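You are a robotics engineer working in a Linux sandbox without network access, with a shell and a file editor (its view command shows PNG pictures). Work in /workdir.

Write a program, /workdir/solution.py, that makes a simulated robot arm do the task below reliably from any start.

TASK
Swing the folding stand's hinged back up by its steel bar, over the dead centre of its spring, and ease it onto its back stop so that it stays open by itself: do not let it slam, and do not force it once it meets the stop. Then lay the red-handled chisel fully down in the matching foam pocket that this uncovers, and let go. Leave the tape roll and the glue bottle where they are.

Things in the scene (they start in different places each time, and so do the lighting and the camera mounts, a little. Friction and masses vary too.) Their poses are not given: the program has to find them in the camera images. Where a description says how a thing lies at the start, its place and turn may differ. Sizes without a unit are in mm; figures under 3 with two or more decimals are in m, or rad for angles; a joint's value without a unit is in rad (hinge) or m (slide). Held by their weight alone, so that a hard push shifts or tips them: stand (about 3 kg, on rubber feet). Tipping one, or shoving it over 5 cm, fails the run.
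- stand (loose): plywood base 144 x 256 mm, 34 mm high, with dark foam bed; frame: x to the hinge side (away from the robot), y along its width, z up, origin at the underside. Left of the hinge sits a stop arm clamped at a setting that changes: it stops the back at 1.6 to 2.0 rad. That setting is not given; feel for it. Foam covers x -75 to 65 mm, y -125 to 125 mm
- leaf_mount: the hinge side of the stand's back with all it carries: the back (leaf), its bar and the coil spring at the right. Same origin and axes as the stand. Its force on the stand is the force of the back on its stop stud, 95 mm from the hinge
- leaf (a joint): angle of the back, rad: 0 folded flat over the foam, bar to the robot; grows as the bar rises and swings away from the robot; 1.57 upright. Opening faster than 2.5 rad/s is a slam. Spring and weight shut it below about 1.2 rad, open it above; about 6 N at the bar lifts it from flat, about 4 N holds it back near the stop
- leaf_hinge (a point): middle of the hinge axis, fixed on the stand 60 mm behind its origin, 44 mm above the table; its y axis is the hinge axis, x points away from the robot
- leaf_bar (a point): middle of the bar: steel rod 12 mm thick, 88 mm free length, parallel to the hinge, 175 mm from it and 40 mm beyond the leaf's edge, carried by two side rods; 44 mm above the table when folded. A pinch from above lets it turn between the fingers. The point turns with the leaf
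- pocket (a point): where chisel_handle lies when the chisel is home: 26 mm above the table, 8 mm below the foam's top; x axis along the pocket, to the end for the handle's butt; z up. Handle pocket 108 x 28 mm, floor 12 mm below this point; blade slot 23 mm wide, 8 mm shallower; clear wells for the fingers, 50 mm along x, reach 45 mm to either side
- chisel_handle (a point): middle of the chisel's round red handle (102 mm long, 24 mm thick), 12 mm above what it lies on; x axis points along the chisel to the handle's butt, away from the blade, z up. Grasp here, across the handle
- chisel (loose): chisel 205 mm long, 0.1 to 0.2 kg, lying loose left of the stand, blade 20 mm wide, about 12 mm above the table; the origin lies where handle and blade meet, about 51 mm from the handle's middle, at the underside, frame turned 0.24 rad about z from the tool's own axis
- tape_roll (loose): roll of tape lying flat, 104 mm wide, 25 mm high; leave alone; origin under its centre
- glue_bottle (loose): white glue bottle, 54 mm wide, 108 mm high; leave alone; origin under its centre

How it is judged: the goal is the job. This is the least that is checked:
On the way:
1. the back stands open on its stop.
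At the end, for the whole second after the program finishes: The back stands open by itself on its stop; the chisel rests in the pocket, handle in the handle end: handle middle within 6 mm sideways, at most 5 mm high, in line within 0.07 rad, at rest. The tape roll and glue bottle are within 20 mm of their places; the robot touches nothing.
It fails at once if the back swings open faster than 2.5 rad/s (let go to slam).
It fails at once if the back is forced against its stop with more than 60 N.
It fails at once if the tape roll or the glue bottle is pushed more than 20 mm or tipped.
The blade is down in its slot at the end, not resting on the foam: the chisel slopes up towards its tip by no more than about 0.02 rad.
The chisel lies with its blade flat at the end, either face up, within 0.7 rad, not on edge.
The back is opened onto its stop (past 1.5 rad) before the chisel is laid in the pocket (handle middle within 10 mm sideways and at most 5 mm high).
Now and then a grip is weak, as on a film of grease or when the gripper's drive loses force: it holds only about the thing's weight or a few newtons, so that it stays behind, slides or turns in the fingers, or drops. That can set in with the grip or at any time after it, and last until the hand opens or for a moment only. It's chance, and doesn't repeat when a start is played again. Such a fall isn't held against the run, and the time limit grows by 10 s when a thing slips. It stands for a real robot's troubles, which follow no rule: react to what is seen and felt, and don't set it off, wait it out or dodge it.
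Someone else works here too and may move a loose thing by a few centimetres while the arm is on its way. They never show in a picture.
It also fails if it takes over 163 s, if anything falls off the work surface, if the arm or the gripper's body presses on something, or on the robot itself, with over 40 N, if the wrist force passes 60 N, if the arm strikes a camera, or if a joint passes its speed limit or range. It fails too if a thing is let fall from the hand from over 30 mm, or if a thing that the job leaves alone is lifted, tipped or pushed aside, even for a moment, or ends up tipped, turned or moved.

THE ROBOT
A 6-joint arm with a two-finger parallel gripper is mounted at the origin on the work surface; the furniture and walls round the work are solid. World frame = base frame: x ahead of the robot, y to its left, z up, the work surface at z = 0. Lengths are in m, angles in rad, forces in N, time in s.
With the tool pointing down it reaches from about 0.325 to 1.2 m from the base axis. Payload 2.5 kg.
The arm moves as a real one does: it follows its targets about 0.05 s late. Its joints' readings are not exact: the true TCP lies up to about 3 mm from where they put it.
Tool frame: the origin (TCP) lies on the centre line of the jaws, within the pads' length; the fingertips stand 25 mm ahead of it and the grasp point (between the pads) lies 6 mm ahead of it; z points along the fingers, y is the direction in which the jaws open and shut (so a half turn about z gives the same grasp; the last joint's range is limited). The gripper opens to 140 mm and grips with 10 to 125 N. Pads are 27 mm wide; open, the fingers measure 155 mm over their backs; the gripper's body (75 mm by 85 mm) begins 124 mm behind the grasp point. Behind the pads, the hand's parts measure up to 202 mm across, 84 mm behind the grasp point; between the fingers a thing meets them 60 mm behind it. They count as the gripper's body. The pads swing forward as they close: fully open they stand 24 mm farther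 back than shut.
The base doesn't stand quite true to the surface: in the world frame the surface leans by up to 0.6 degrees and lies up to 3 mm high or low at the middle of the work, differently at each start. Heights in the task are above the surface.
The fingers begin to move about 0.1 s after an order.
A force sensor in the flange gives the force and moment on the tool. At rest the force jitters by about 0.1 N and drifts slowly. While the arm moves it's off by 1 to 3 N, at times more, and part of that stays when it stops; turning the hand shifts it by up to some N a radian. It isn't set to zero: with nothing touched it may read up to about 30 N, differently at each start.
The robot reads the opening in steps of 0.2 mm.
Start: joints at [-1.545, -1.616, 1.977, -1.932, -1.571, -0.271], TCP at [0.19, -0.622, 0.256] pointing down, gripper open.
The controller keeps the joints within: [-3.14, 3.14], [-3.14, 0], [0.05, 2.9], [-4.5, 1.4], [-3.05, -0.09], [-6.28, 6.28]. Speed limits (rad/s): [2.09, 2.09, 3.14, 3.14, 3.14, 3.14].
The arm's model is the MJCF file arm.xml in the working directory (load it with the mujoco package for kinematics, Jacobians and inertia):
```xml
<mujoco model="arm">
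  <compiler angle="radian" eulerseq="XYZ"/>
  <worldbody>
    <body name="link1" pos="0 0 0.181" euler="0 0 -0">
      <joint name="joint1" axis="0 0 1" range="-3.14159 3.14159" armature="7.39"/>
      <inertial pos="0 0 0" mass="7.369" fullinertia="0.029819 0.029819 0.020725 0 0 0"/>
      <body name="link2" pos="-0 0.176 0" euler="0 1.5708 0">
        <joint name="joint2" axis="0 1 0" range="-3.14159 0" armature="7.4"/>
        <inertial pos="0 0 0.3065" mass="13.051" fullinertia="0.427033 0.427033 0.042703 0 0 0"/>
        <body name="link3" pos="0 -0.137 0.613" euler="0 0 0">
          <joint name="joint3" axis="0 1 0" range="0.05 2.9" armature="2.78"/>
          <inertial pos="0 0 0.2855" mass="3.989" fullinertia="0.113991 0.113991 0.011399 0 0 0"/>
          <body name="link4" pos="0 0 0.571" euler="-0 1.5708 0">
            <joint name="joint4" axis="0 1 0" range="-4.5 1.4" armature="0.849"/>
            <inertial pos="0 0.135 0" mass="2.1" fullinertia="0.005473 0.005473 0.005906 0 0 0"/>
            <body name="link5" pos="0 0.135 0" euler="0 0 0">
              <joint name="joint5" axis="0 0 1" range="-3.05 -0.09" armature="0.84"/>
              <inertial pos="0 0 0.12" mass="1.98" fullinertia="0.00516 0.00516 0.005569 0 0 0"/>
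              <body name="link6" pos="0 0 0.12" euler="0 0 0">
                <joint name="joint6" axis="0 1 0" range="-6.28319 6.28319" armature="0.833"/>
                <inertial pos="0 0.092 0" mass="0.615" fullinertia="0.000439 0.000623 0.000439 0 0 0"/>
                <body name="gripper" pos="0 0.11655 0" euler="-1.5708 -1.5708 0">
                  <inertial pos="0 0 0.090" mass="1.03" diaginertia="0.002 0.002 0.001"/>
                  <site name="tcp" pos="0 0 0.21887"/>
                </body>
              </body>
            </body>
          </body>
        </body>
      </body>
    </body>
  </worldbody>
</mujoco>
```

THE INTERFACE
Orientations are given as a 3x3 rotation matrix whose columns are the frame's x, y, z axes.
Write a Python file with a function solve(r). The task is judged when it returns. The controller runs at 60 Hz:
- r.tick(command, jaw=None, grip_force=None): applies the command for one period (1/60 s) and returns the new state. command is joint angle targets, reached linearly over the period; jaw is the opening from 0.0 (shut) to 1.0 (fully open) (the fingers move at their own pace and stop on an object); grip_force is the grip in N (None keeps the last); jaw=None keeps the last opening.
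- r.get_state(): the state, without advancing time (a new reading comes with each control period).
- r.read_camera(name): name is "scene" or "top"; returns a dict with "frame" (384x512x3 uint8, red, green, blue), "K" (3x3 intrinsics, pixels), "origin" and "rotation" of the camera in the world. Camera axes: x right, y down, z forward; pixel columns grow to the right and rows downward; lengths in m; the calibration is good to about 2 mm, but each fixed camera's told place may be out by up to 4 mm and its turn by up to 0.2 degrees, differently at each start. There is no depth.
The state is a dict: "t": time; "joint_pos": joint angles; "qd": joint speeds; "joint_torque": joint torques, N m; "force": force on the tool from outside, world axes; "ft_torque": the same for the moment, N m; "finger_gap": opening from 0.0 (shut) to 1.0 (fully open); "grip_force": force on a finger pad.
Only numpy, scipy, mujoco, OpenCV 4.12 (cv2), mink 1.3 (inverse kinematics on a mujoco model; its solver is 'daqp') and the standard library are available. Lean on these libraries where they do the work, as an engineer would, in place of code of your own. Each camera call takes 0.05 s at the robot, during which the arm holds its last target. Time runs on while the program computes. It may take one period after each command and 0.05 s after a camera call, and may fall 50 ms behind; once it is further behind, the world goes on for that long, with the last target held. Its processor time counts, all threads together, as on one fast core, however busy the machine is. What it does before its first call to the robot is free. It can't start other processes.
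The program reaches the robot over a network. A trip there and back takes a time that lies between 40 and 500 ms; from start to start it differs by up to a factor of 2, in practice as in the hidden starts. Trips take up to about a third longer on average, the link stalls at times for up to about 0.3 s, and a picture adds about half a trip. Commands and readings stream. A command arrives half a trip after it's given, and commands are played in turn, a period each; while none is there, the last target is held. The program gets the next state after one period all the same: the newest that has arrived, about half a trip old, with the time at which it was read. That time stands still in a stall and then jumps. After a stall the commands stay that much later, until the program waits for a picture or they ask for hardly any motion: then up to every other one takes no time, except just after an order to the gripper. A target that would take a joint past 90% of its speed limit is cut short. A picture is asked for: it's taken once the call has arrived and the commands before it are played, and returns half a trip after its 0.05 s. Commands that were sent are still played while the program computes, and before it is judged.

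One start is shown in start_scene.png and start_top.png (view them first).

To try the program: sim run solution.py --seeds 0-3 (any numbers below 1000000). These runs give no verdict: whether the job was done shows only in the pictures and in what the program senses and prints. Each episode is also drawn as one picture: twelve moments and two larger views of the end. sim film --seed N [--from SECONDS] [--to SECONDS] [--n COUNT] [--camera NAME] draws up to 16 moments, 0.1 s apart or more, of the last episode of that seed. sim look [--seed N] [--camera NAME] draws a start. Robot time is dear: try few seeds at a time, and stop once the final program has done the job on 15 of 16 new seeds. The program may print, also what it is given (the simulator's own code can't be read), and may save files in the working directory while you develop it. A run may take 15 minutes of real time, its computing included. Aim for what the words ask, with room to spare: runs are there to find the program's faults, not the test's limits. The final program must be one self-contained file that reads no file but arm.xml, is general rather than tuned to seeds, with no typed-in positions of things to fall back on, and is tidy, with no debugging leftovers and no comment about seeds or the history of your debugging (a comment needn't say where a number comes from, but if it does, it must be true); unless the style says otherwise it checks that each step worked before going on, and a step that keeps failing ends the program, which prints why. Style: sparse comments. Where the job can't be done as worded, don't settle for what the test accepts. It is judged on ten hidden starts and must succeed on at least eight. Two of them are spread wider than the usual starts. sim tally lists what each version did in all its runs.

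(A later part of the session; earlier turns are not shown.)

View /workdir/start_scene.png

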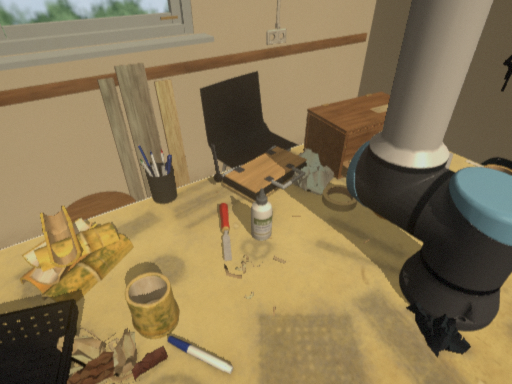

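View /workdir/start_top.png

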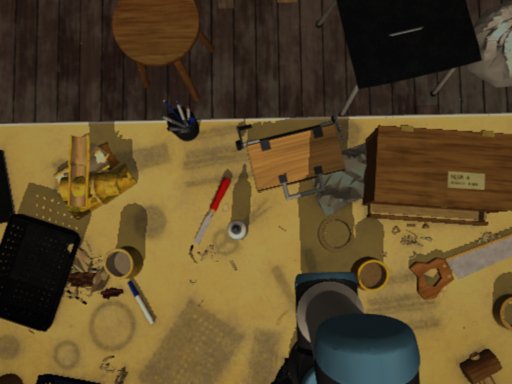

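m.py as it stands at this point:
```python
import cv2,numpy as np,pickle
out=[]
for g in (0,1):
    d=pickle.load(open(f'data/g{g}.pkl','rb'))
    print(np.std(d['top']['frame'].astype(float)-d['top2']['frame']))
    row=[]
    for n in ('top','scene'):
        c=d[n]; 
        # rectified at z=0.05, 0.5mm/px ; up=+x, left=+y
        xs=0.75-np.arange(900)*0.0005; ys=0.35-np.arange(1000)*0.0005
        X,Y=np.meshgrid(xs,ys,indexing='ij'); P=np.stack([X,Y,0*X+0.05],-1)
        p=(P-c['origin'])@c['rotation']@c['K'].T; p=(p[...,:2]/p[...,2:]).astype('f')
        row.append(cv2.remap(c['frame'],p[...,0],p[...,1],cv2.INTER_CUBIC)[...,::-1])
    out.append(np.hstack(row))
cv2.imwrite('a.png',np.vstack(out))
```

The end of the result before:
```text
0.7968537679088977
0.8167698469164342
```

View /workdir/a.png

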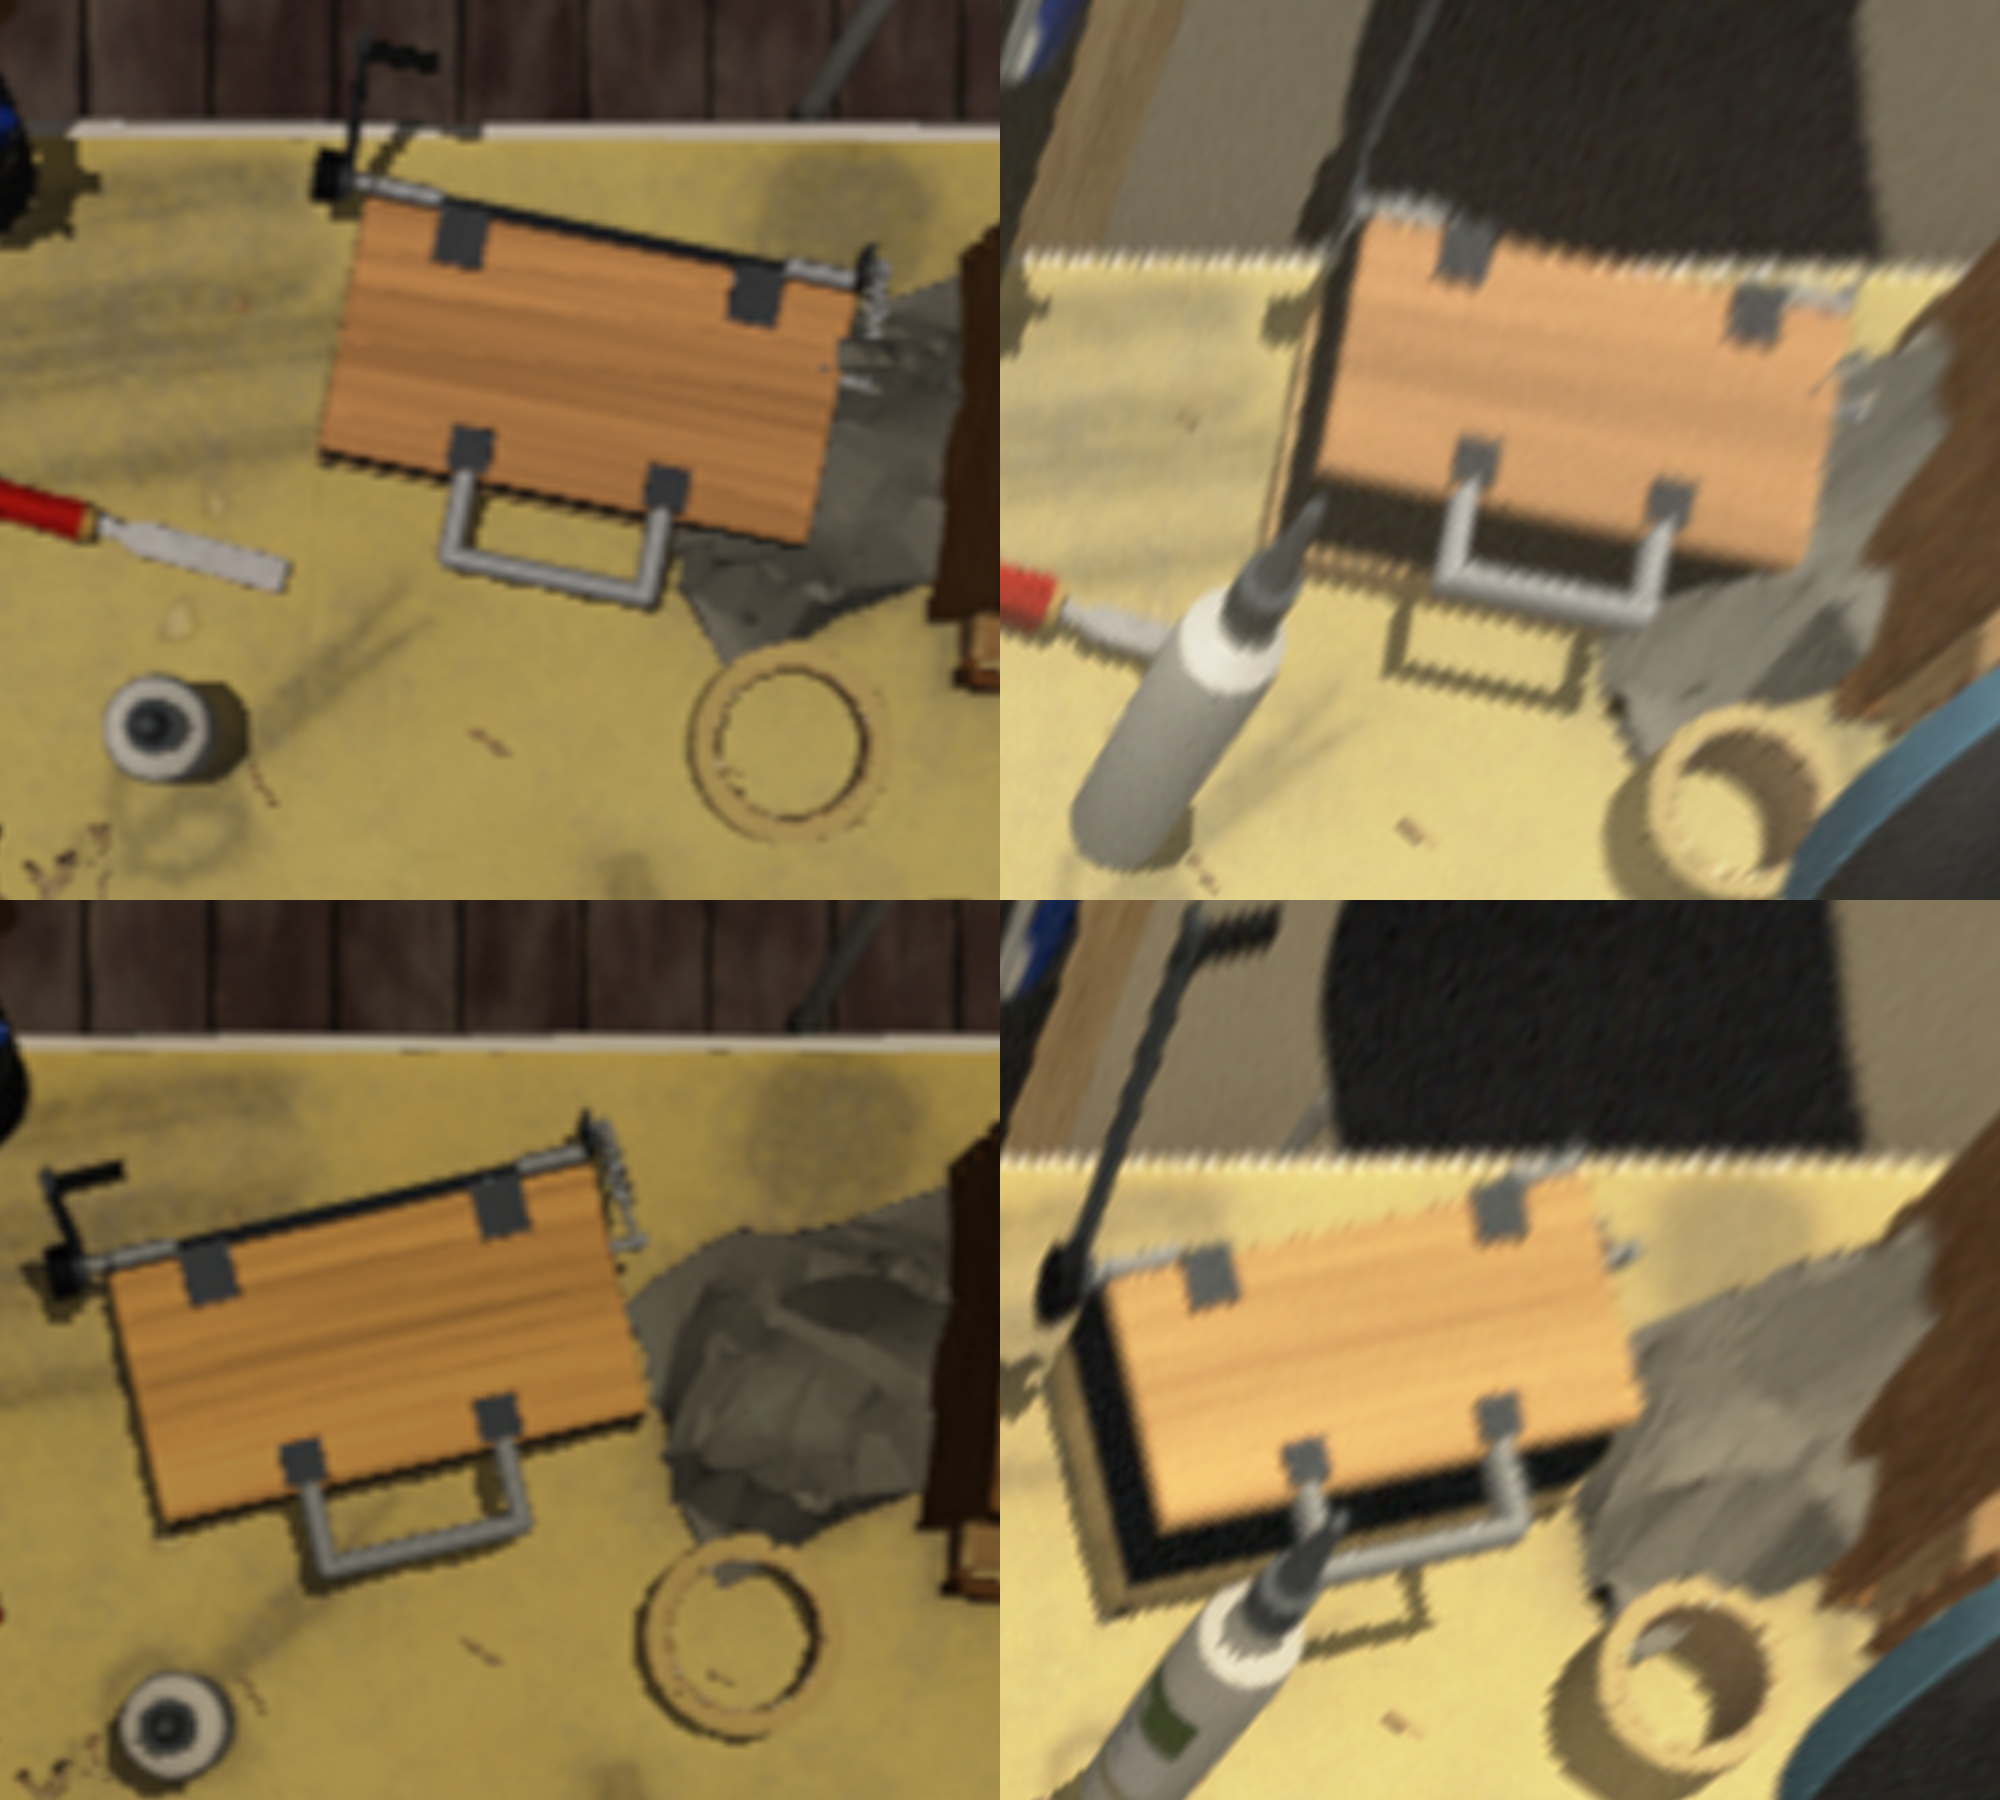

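```bash
cd /workdir; for s in 10 11 12 13 14 15 16 17 18 19 20 21 22 23 24 25; do sim look --seed $s --camera top >/dev/null; done; cat > m.py <<'E'
import cv2,numpy as np
I=[cv2.resize(cv2.imread(f'pics/look_{i}.png')[90:290,130:390],None,fx=2,fy=2,interpolation=cv2.INTER_CUBIC) for i in range(9,25)]
cv2.imwrite('a.png',np.vstack([np.hstack(I[k:k+4]) for k in range(0,16,4)]))
E
ls pics; python m.py
cat > m2.py <<'E'
import cv2,numpy as np,pickle
def rect(c,o,a,z,res,xr,yr):
    xs=np.arange(xr[1],xr[0],-res); ys=np.arange(yr[1],yr[0],-res)
    X,Y=np.meshgrid(xs,ys,indexing='ij'); P=np.stack([o[0]+X*np.cos(a)-Y*np.sin(a),o[1]+X*np.sin(a)+Y*np.cos(a),0*X+z],-1)
    p=(P-c['origin'])@c['rotation']@c['K'].T; p=(p[...,:2]/p[...,2:]).astype('f')
    return cv2.remap(c['frame'],p[...,0],p[...,1],cv2.INTER_CUBIC)
out=[]
for g,(p1,p2,b1,b2) in enumerate([((461,238),(756,297),(471,450),(667,488)),((210,373),(501,308),(303,562),(498,517))]):
    c=pickle.load(open(f'data/g{g}.pkl','rb'))['top']
    W=lambda p:np.array([0.75-p[1]*.0005,0.35-p[0]*.0005])
    ey=W(p1)-W(p2)+W(b1)-W(b2); ey/=np.linalg.norm(ey); a=np.arctan2(-ey[0],ey[1]); ex=np.array([np.cos(a),np.sin(a)])
    o=(W(b1)+W(b2))/2+ex*0.065; print(o,a)
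    im=rect(c,o,a,0.049,0.00025,(-.14,.09),(-.16,.16))[...,::-1].copy()
    for v in range(-140,161,20):
        cv2.line(im,(int((160-v)*4),0),(int((160-v)*4),2000),(255,255,0),1); cv2.putText(im,str(v),(int((160-v)*4),15),0,.5,(255,255,255))
        cv2.line(im,(0,int((90-v)*4)),(2000,int((90-v)*4)),(255,255,0),1); cv2.putText(im,str(v),(0,int((90-v)*4)),0,.5,(255,255,255))
    out.append(im)
cv2.imwrite('b.png',np.vstack(out))
E
python m2.py
```

View /workdir/a.png

View /workdir/b.png

```text
film_2_0.png
film_2_1.png
look_1.png
look_10.png
look_11.png
look_12.png
look_13.png
look_14.png
look_15.png
look_16.png
look_17.png
look_18.png
look_19.png
look_2.png
look_20.png
look_21.png
look_22.png
look_23.png
look_24.png
look_3.png
look_4.png
look_5.png
look_6.png
look_7.png
look_8.png
look_9.png
[0.57926754 0.05290234] -0.1950444670032033
[0.54364642 0.16409898] 0.22258707993777707
```

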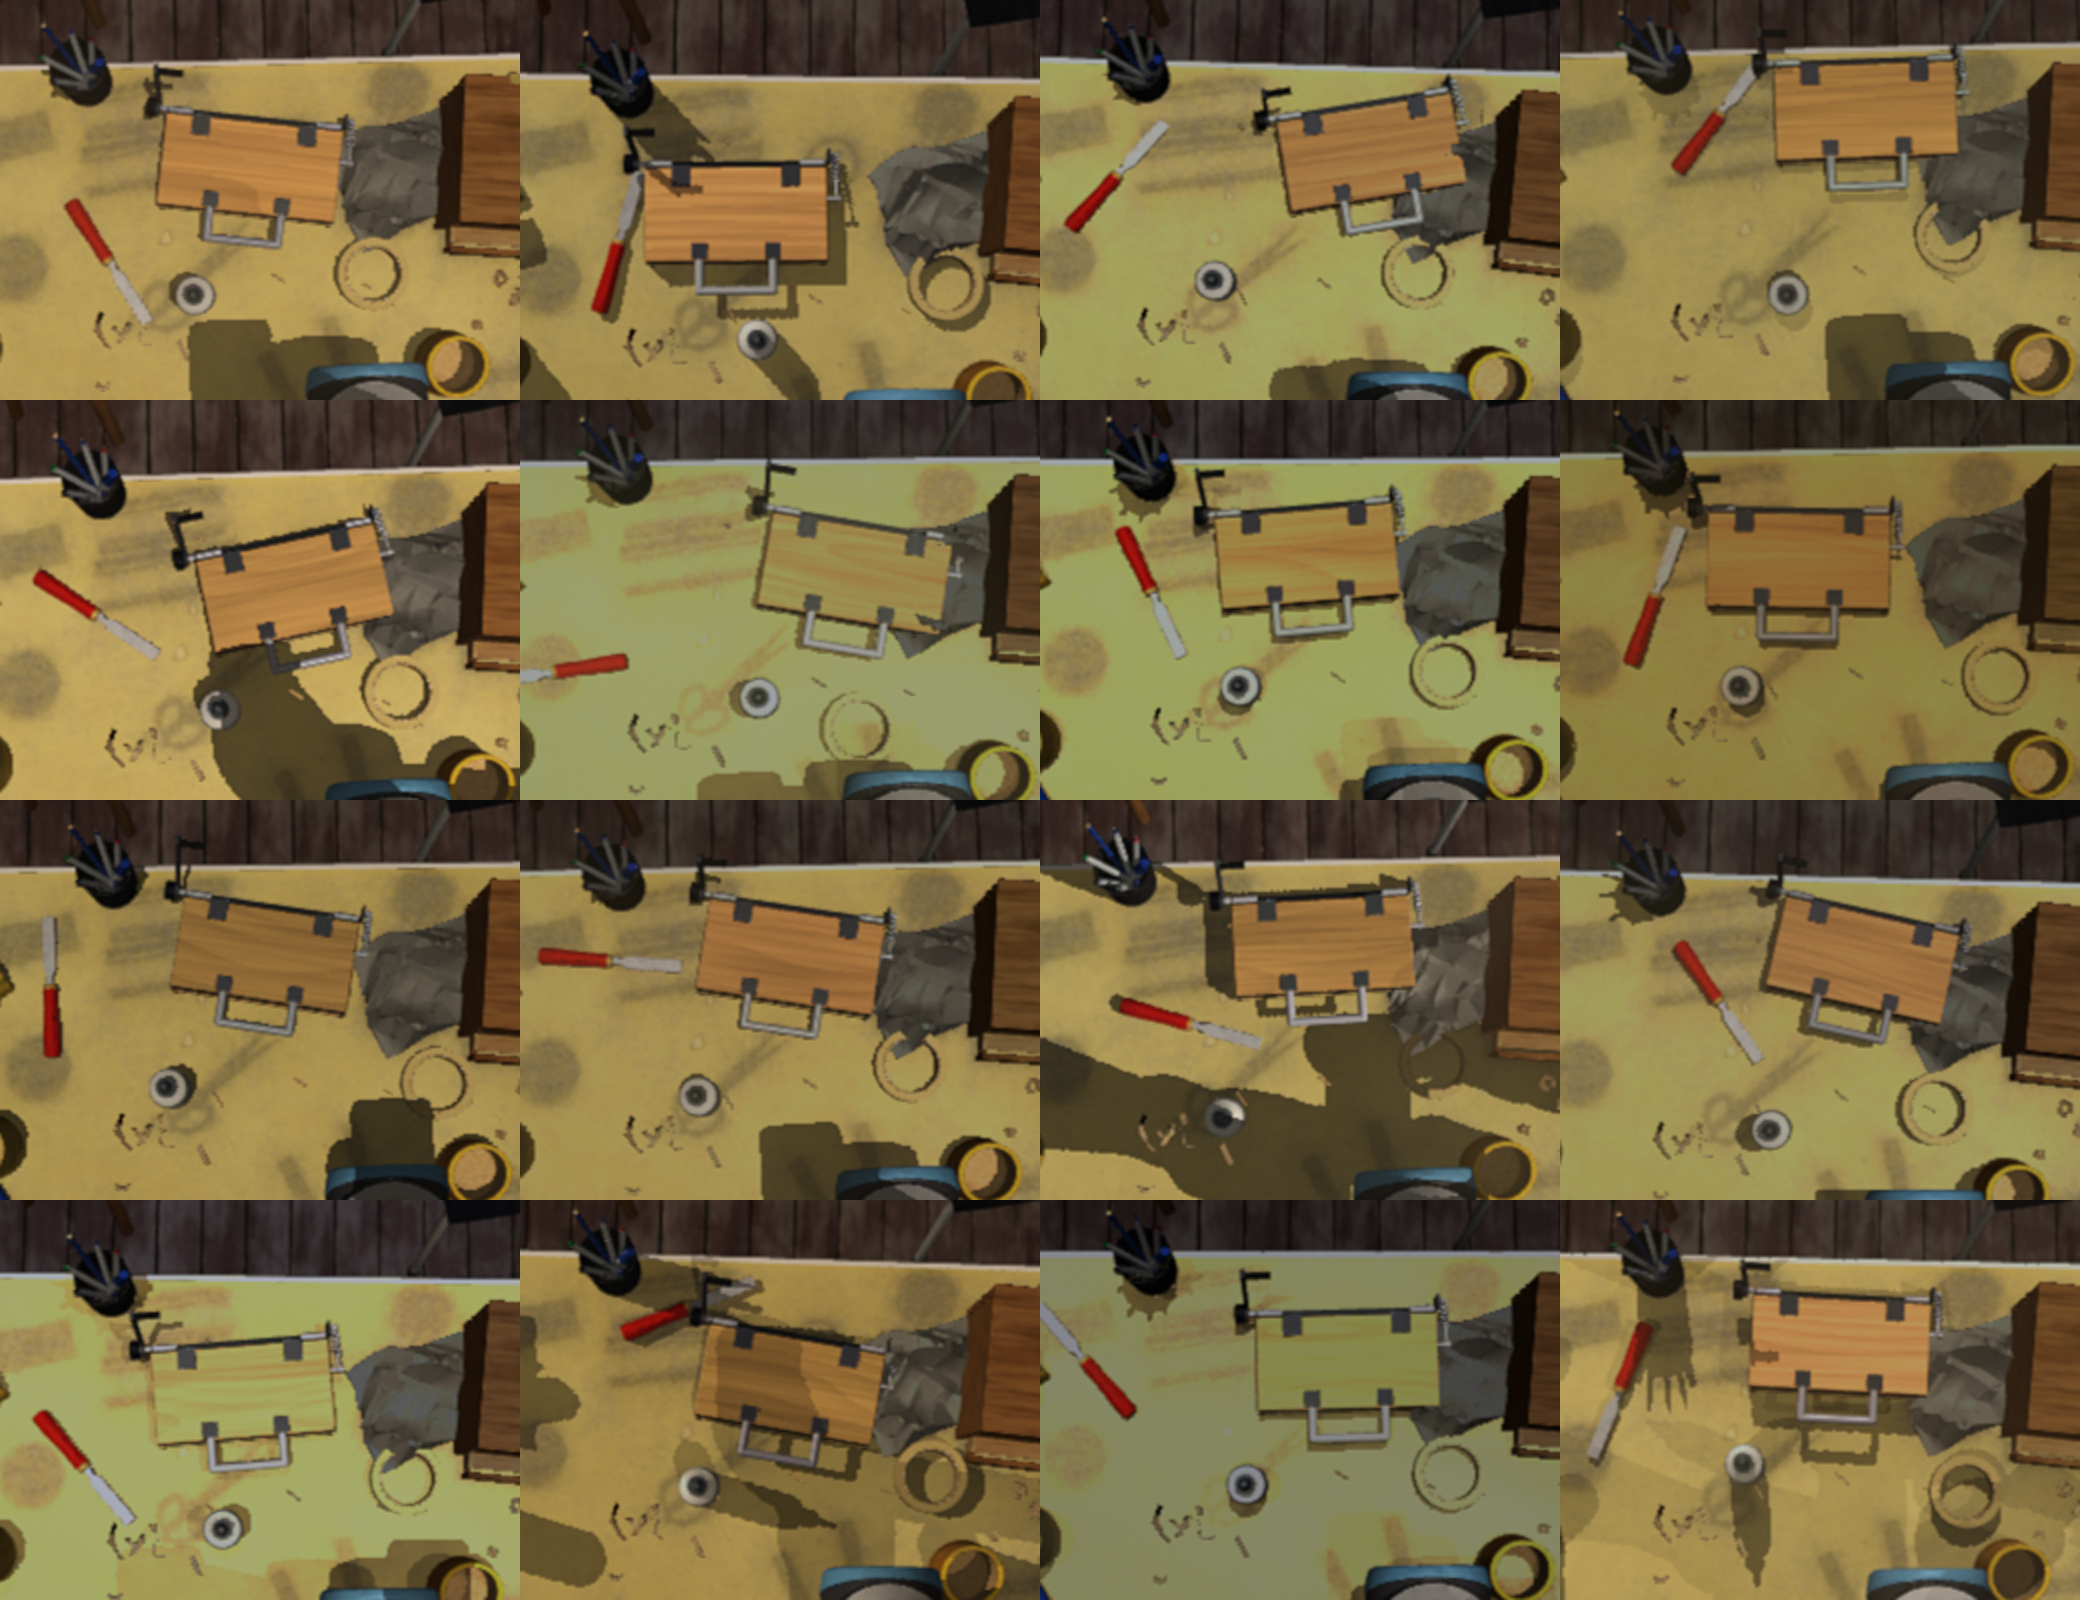

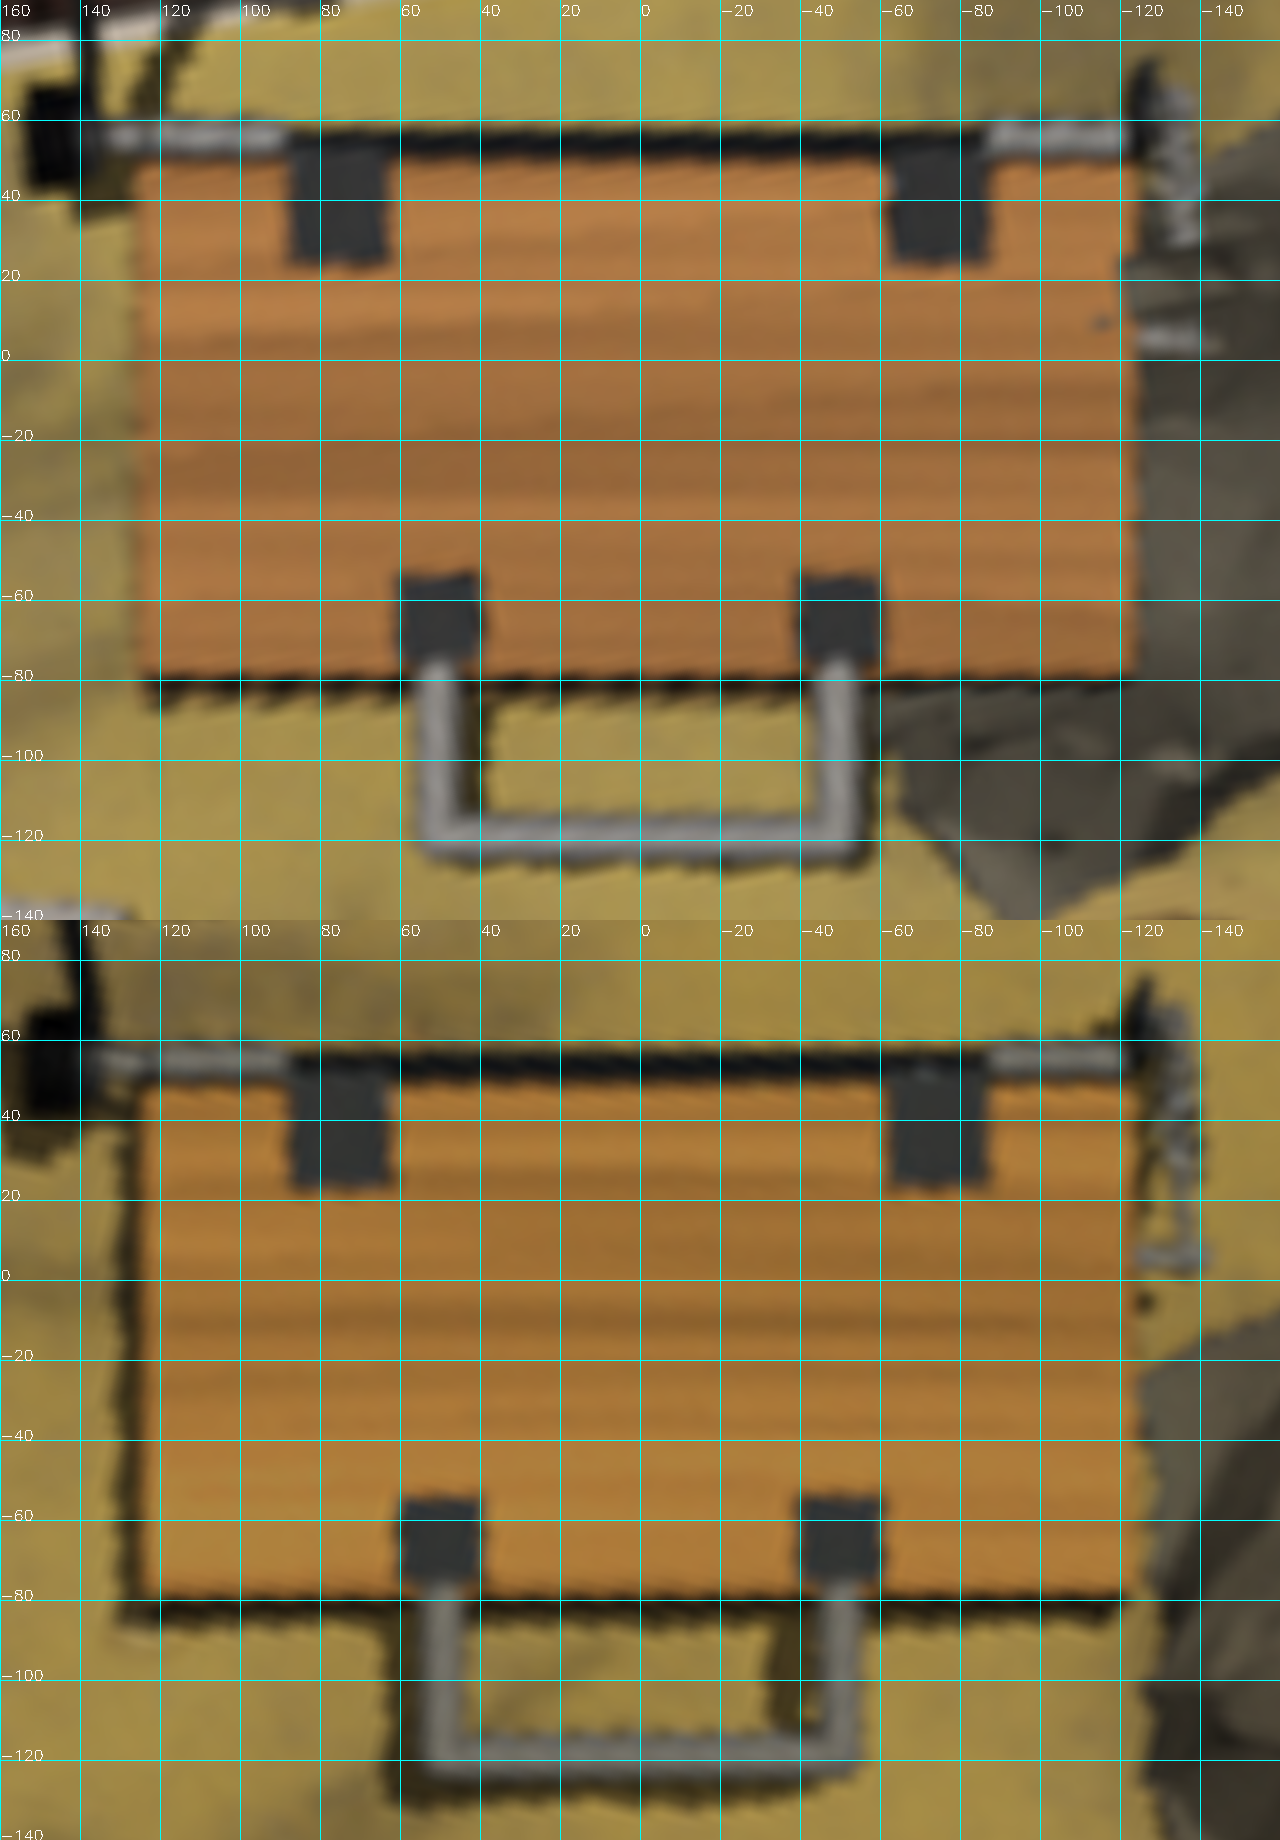

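```bash
cd /workdir; cat > lib.py <<'E'
import cv2
import mink
import mujoco
import numpy as np
from scipy.optimize import minimize
from scipy.ndimage import map_coordinates
from scipy.spatial.transform import Rotation
cv2.setNumThreads(1)
DT=1/60
def rot2(a): return np.array([[np.cos(a),-np.sin(a)],[np.sin(a),np.cos(a)]])
def to_world(pose,pts):
    pts=np.array(pts,float); pts[...,:2]=pts[...,:2]@rot2(pose[2]).T+pose[:2]; return pts
def project(cam,P):
    p=(P-cam['origin'])@cam['rotation']@cam['K'].T
    return p[...,:2]/p[...,2:]
def rectify(cam,img,pose,z,res,xr,yr,interp=cv2.INTER_LINEAR):
    X,Y=np.meshgrid(np.arange(xr[0],xr[1]+res/2,res),np.arange(yr[0],yr[1]+res/2,res),indexing='ij')
    p=project(cam,to_world(pose,np.stack([X,Y,0*X+z],-1))).astype('f')
    return cv2.remap(img,p[...,0],p[...,1],interp)
def warmth(frame):
    f=frame.astype('f'); return (f[...,0]-f[...,2])/(f[...,0]+f[...,2]+20)
def edges(segs,step=0.003):
    """points, normals (to the left of the direction of travel = bright side)"""
    P,N=[],[]
    for x0,y0,x1,y1,z in np.array(segs)/1000:
        L=np.hypot(x1-x0,y1-y0); n=max(1,round(L/step)); t=(np.arange(n)+.5)/n
        P.append(np.c_[x0+t*(x1-x0),y0+t*(y1-y0),np.full(n,z)]); N.append(np.tile([-(y1-y0)/L,(x1-x0)/L,0],(n,1)))
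    return np.vstack(P),np.vstack(N)
def mirror(segs): return segs+[(x1,-y1,x0,-y0,z) for x0,y0,x1,y1,z in segs]
LEAF=edges(mirror([(54,0,54,60,49),(54,62,27,62,50),(27,62,27,88,50),(27,88,54,88,50),(-75,36,-75,0,49),(-75,120,-75,64,49),
   (-72,61,-50,61,50),(-50,61,-50,39,50),(-50,39,-72,39,50)]))
def contrast(cam,img,model,pose,d):
    P,N=model
    uv=project(cam,to_world(pose,np.stack([P+d*N,P-d*N])))
    v=map_coordinates(img,[uv[...,1],uv[...,0]],order=1,mode='nearest')
    return v[0]-v[1]
def fit(cam,img,model,pose,ds=(0.005,0.002)):
    sc=np.array([.001,.001,.01])
    for d in ds:
        f=lambda x:-contrast(cam,img,model,pose+x*sc,d).mean()
        o=minimize(f,np.zeros(3),method='Nelder-Mead',options=dict(initial_simplex=np.vstack([np.zeros(3),np.eye(3)*d*600]),xatol=.05,fatol=1e9))
        pose=pose+o.x*sc
    return pose,-o.fun
def find_stand(cam):
    res=0.004; xr=(0.2,0.9); yr=(-0.35,0.6)
    im=rectify(cam,warmth(cam['frame']),np.zeros(3),0.049,res,xr,yr)
    g=np.arange(-36,37)*res; X,Y=np.meshgrid(g,g,indexing='ij'); best=(-1,)
    for a in np.arange(-0.7,0.71,0.05):
        x=(X*np.cos(a)+Y*np.sin(a))*1000; y=abs(-X*np.sin(a)+Y*np.cos(a))*1000
        box=lambda x0,x1,y0,y1:(x>x0)&(x<x1)&(y>y0)&(y<y1)
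        grey=box(27,54,62,88)|box(-72,-50,39,61)|box(54,63,-1,120)|box(-121,-109,-1,56)|box(-115,-72,44,56)
        warm=(box(-75,54,-1,120)|box(-132,-80,-1,68)|box(63,75,-1,110))&~grey
        T=(warm/warm.sum()-grey/grey.sum()).astype('f')
        s=cv2.matchTemplate(im,T,cv2.TM_CCORR); _,v,_,(j,i)=cv2.minMaxLoc(s)
        if v>best[0]: best=(v,np.array([xr[0]+(i+36)*res,yr[0]+(j+36)*res,a]))
    red=cam['frame'][...,0].astype('f')
    pose,sc=fit(cam,red,LEAF,best[1])
    return pose,best[0],sc

class Arm:
    def __init__(s,r):
        s.m=mujoco.MjModel.from_xml_path('arm.xml'); s.cfg=mink.Configuration(s.m); s.fkc=mink.Configuration(s.m)
        s.task=mink.FrameTask('tcp','site',1.0,1.0); s.r=r; s.s=r.get_state(); s.q=np.array(s.s['joint_pos'])
        p,R=s.fk(s.q); s.pose=np.r_[p,np.arctan2(R[1,0],R[0,0]),0]; s.log=[]; s.tag=''
    def fk(s,q):
        s.fkc.update(q); T=s.fkc.get_transform_frame_to_world('tcp','site'); return T.translation().copy(),T.rotation().as_matrix()
    def ik(s,pose):
        R=Rotation.from_euler('ZX',[pose[3],np.pi+pose[4]]).as_matrix()
        s.task.set_target(mink.SE3.from_rotation_and_translation(mink.SO3.from_matrix(R),pose[:3])); s.cfg.update(s.q)
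        for _ in range(2): s.cfg.integrate_inplace(mink.solve_ik(s.cfg,[s.task],1.0,'daqp',1e-6),1.0)
        return s.cfg.q.copy()
    def tick(s,pose=None,**k):
        if pose is not None: s.pose=np.array(pose,float); s.q=s.ik(s.pose)
        s.s=s.r.tick(s.q,**k); s.p=s.fk(s.s['joint_pos'])[0]
        s.log.append((s.tag,np.r_[s.s['t'],s.pose,s.p,s.s['force'],s.s['ft_torque'],s.s['finger_gap']*140,s.s['grip_force']]))
    def move(s,goal,v=0.3,w=1.2):
        a=s.pose.copy(); goal=np.array(goal,float); T=max(0.3,1.5*np.linalg.norm(goal[:3]-a[:3])/v,1.5*abs(goal[3:]-a[3:]).max()/w); n=int(T/DT)
        for i in range(1,n+1):
            u=i/n; s.tick(a+(goal-a)*u*u*(3-2*u))
    def wait(s,T,**k):
        for _ in range(int(T/DT)): s.tick(**k)
E
cat > t1.py <<'E'
from lib import *
import pickle,time,glob
c0=pickle.load(open('data/g0.pkl','rb'))['top']; out=[]
for i in [1,3,5,7]+list(range(9,25)):
    c=dict(c0); c['frame']=cv2.imread(f'pics/look_{i}.png')[...,::-1].copy()
    t=time.time(); pose,a,b=find_stand(c); print(i,pose.round(3),round(a,3),round(b,1),round(time.time()-t,3))
    im=rectify(c,c['frame'],pose,.049,.0008,(-.14,.09),(-.16,.16),cv2.INTER_CUBIC)[...,::-1].copy()
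    for p in LEAF[0]: im[int(round((p[0]+.14)/.0008)),int(round((p[1]+.16)/.0008))]=(0,255,0)
    out.append(im[::-1,::-1])
cv2.imwrite('a.png',np.vstack([np.hstack(out[k:k+4]) for k in range(0,20,4)]))
class R:
    def get_state(s): return dict(joint_pos=[-1.545,-1.616,1.977,-1.932,-1.571,-0.271])
a=Arm(R()); print(a.pose); t=time.time(); print(a.ik(a.pose),time.time()-t)
E
python t1.py
```

View /workdir/a.png

```text
1 [ 0.576  0.054 -0.196] 0.298 75.5 0.06
3 [0.571 0.185 0.249] 0.329 79.1 0.051
5 [ 0.604  0.098 -0.127] 0.289 77.2 0.048
7 [0.58  0.102 0.08 ] 0.281 78.7 0.05
9 [ 0.559  0.177 -0.103] 0.279 61.8 0.051
10 [0.494 0.225 0.012] 0.307 85.8 0.05
11 [0.581 0.068 0.17 ] 0.279 52.4 0.053
12 [0.638 0.102 0.04 ] 0.276 72.5 0.051
13 [0.53  0.119 0.212] 0.303 82.0 0.047
14 [ 0.551  0.06  -0.167] 0.203 60.0 0.05
15 [0.575 0.156 0.09 ] 0.263 65.2 0.052
16 [ 0.568  0.194 -0.013] 0.253 61.2 0.049
17 [ 0.578  0.156 -0.15 ] 0.284 44.7 0.051
18 [ 0.574  0.149 -0.149] 0.267 54.2 0.051
19 [0.59  0.134 0.058] 0.294 67.6 0.049
20 [ 0.569  0.103 -0.22 ] 0.252 58.3 0.051
21 [0.526 0.189 0.084] 0.198 52.3 0.051
22 [ 0.535  0.148 -0.173] 0.307 52.2 0.053
23 [0.567 0.099 0.03 ] 0.209 56.6 0.051
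24 [ 0.59   0.136 -0.05 ] 0.224 74.0 0.051
[ 0.19003427 -0.62186809  0.25629264 -1.27399633  0.        ]
[-1.54511093 -1.61593697  1.97689589 -1.93176161 -1.57079279 -0.27111093] 0.0032186508178710938
```

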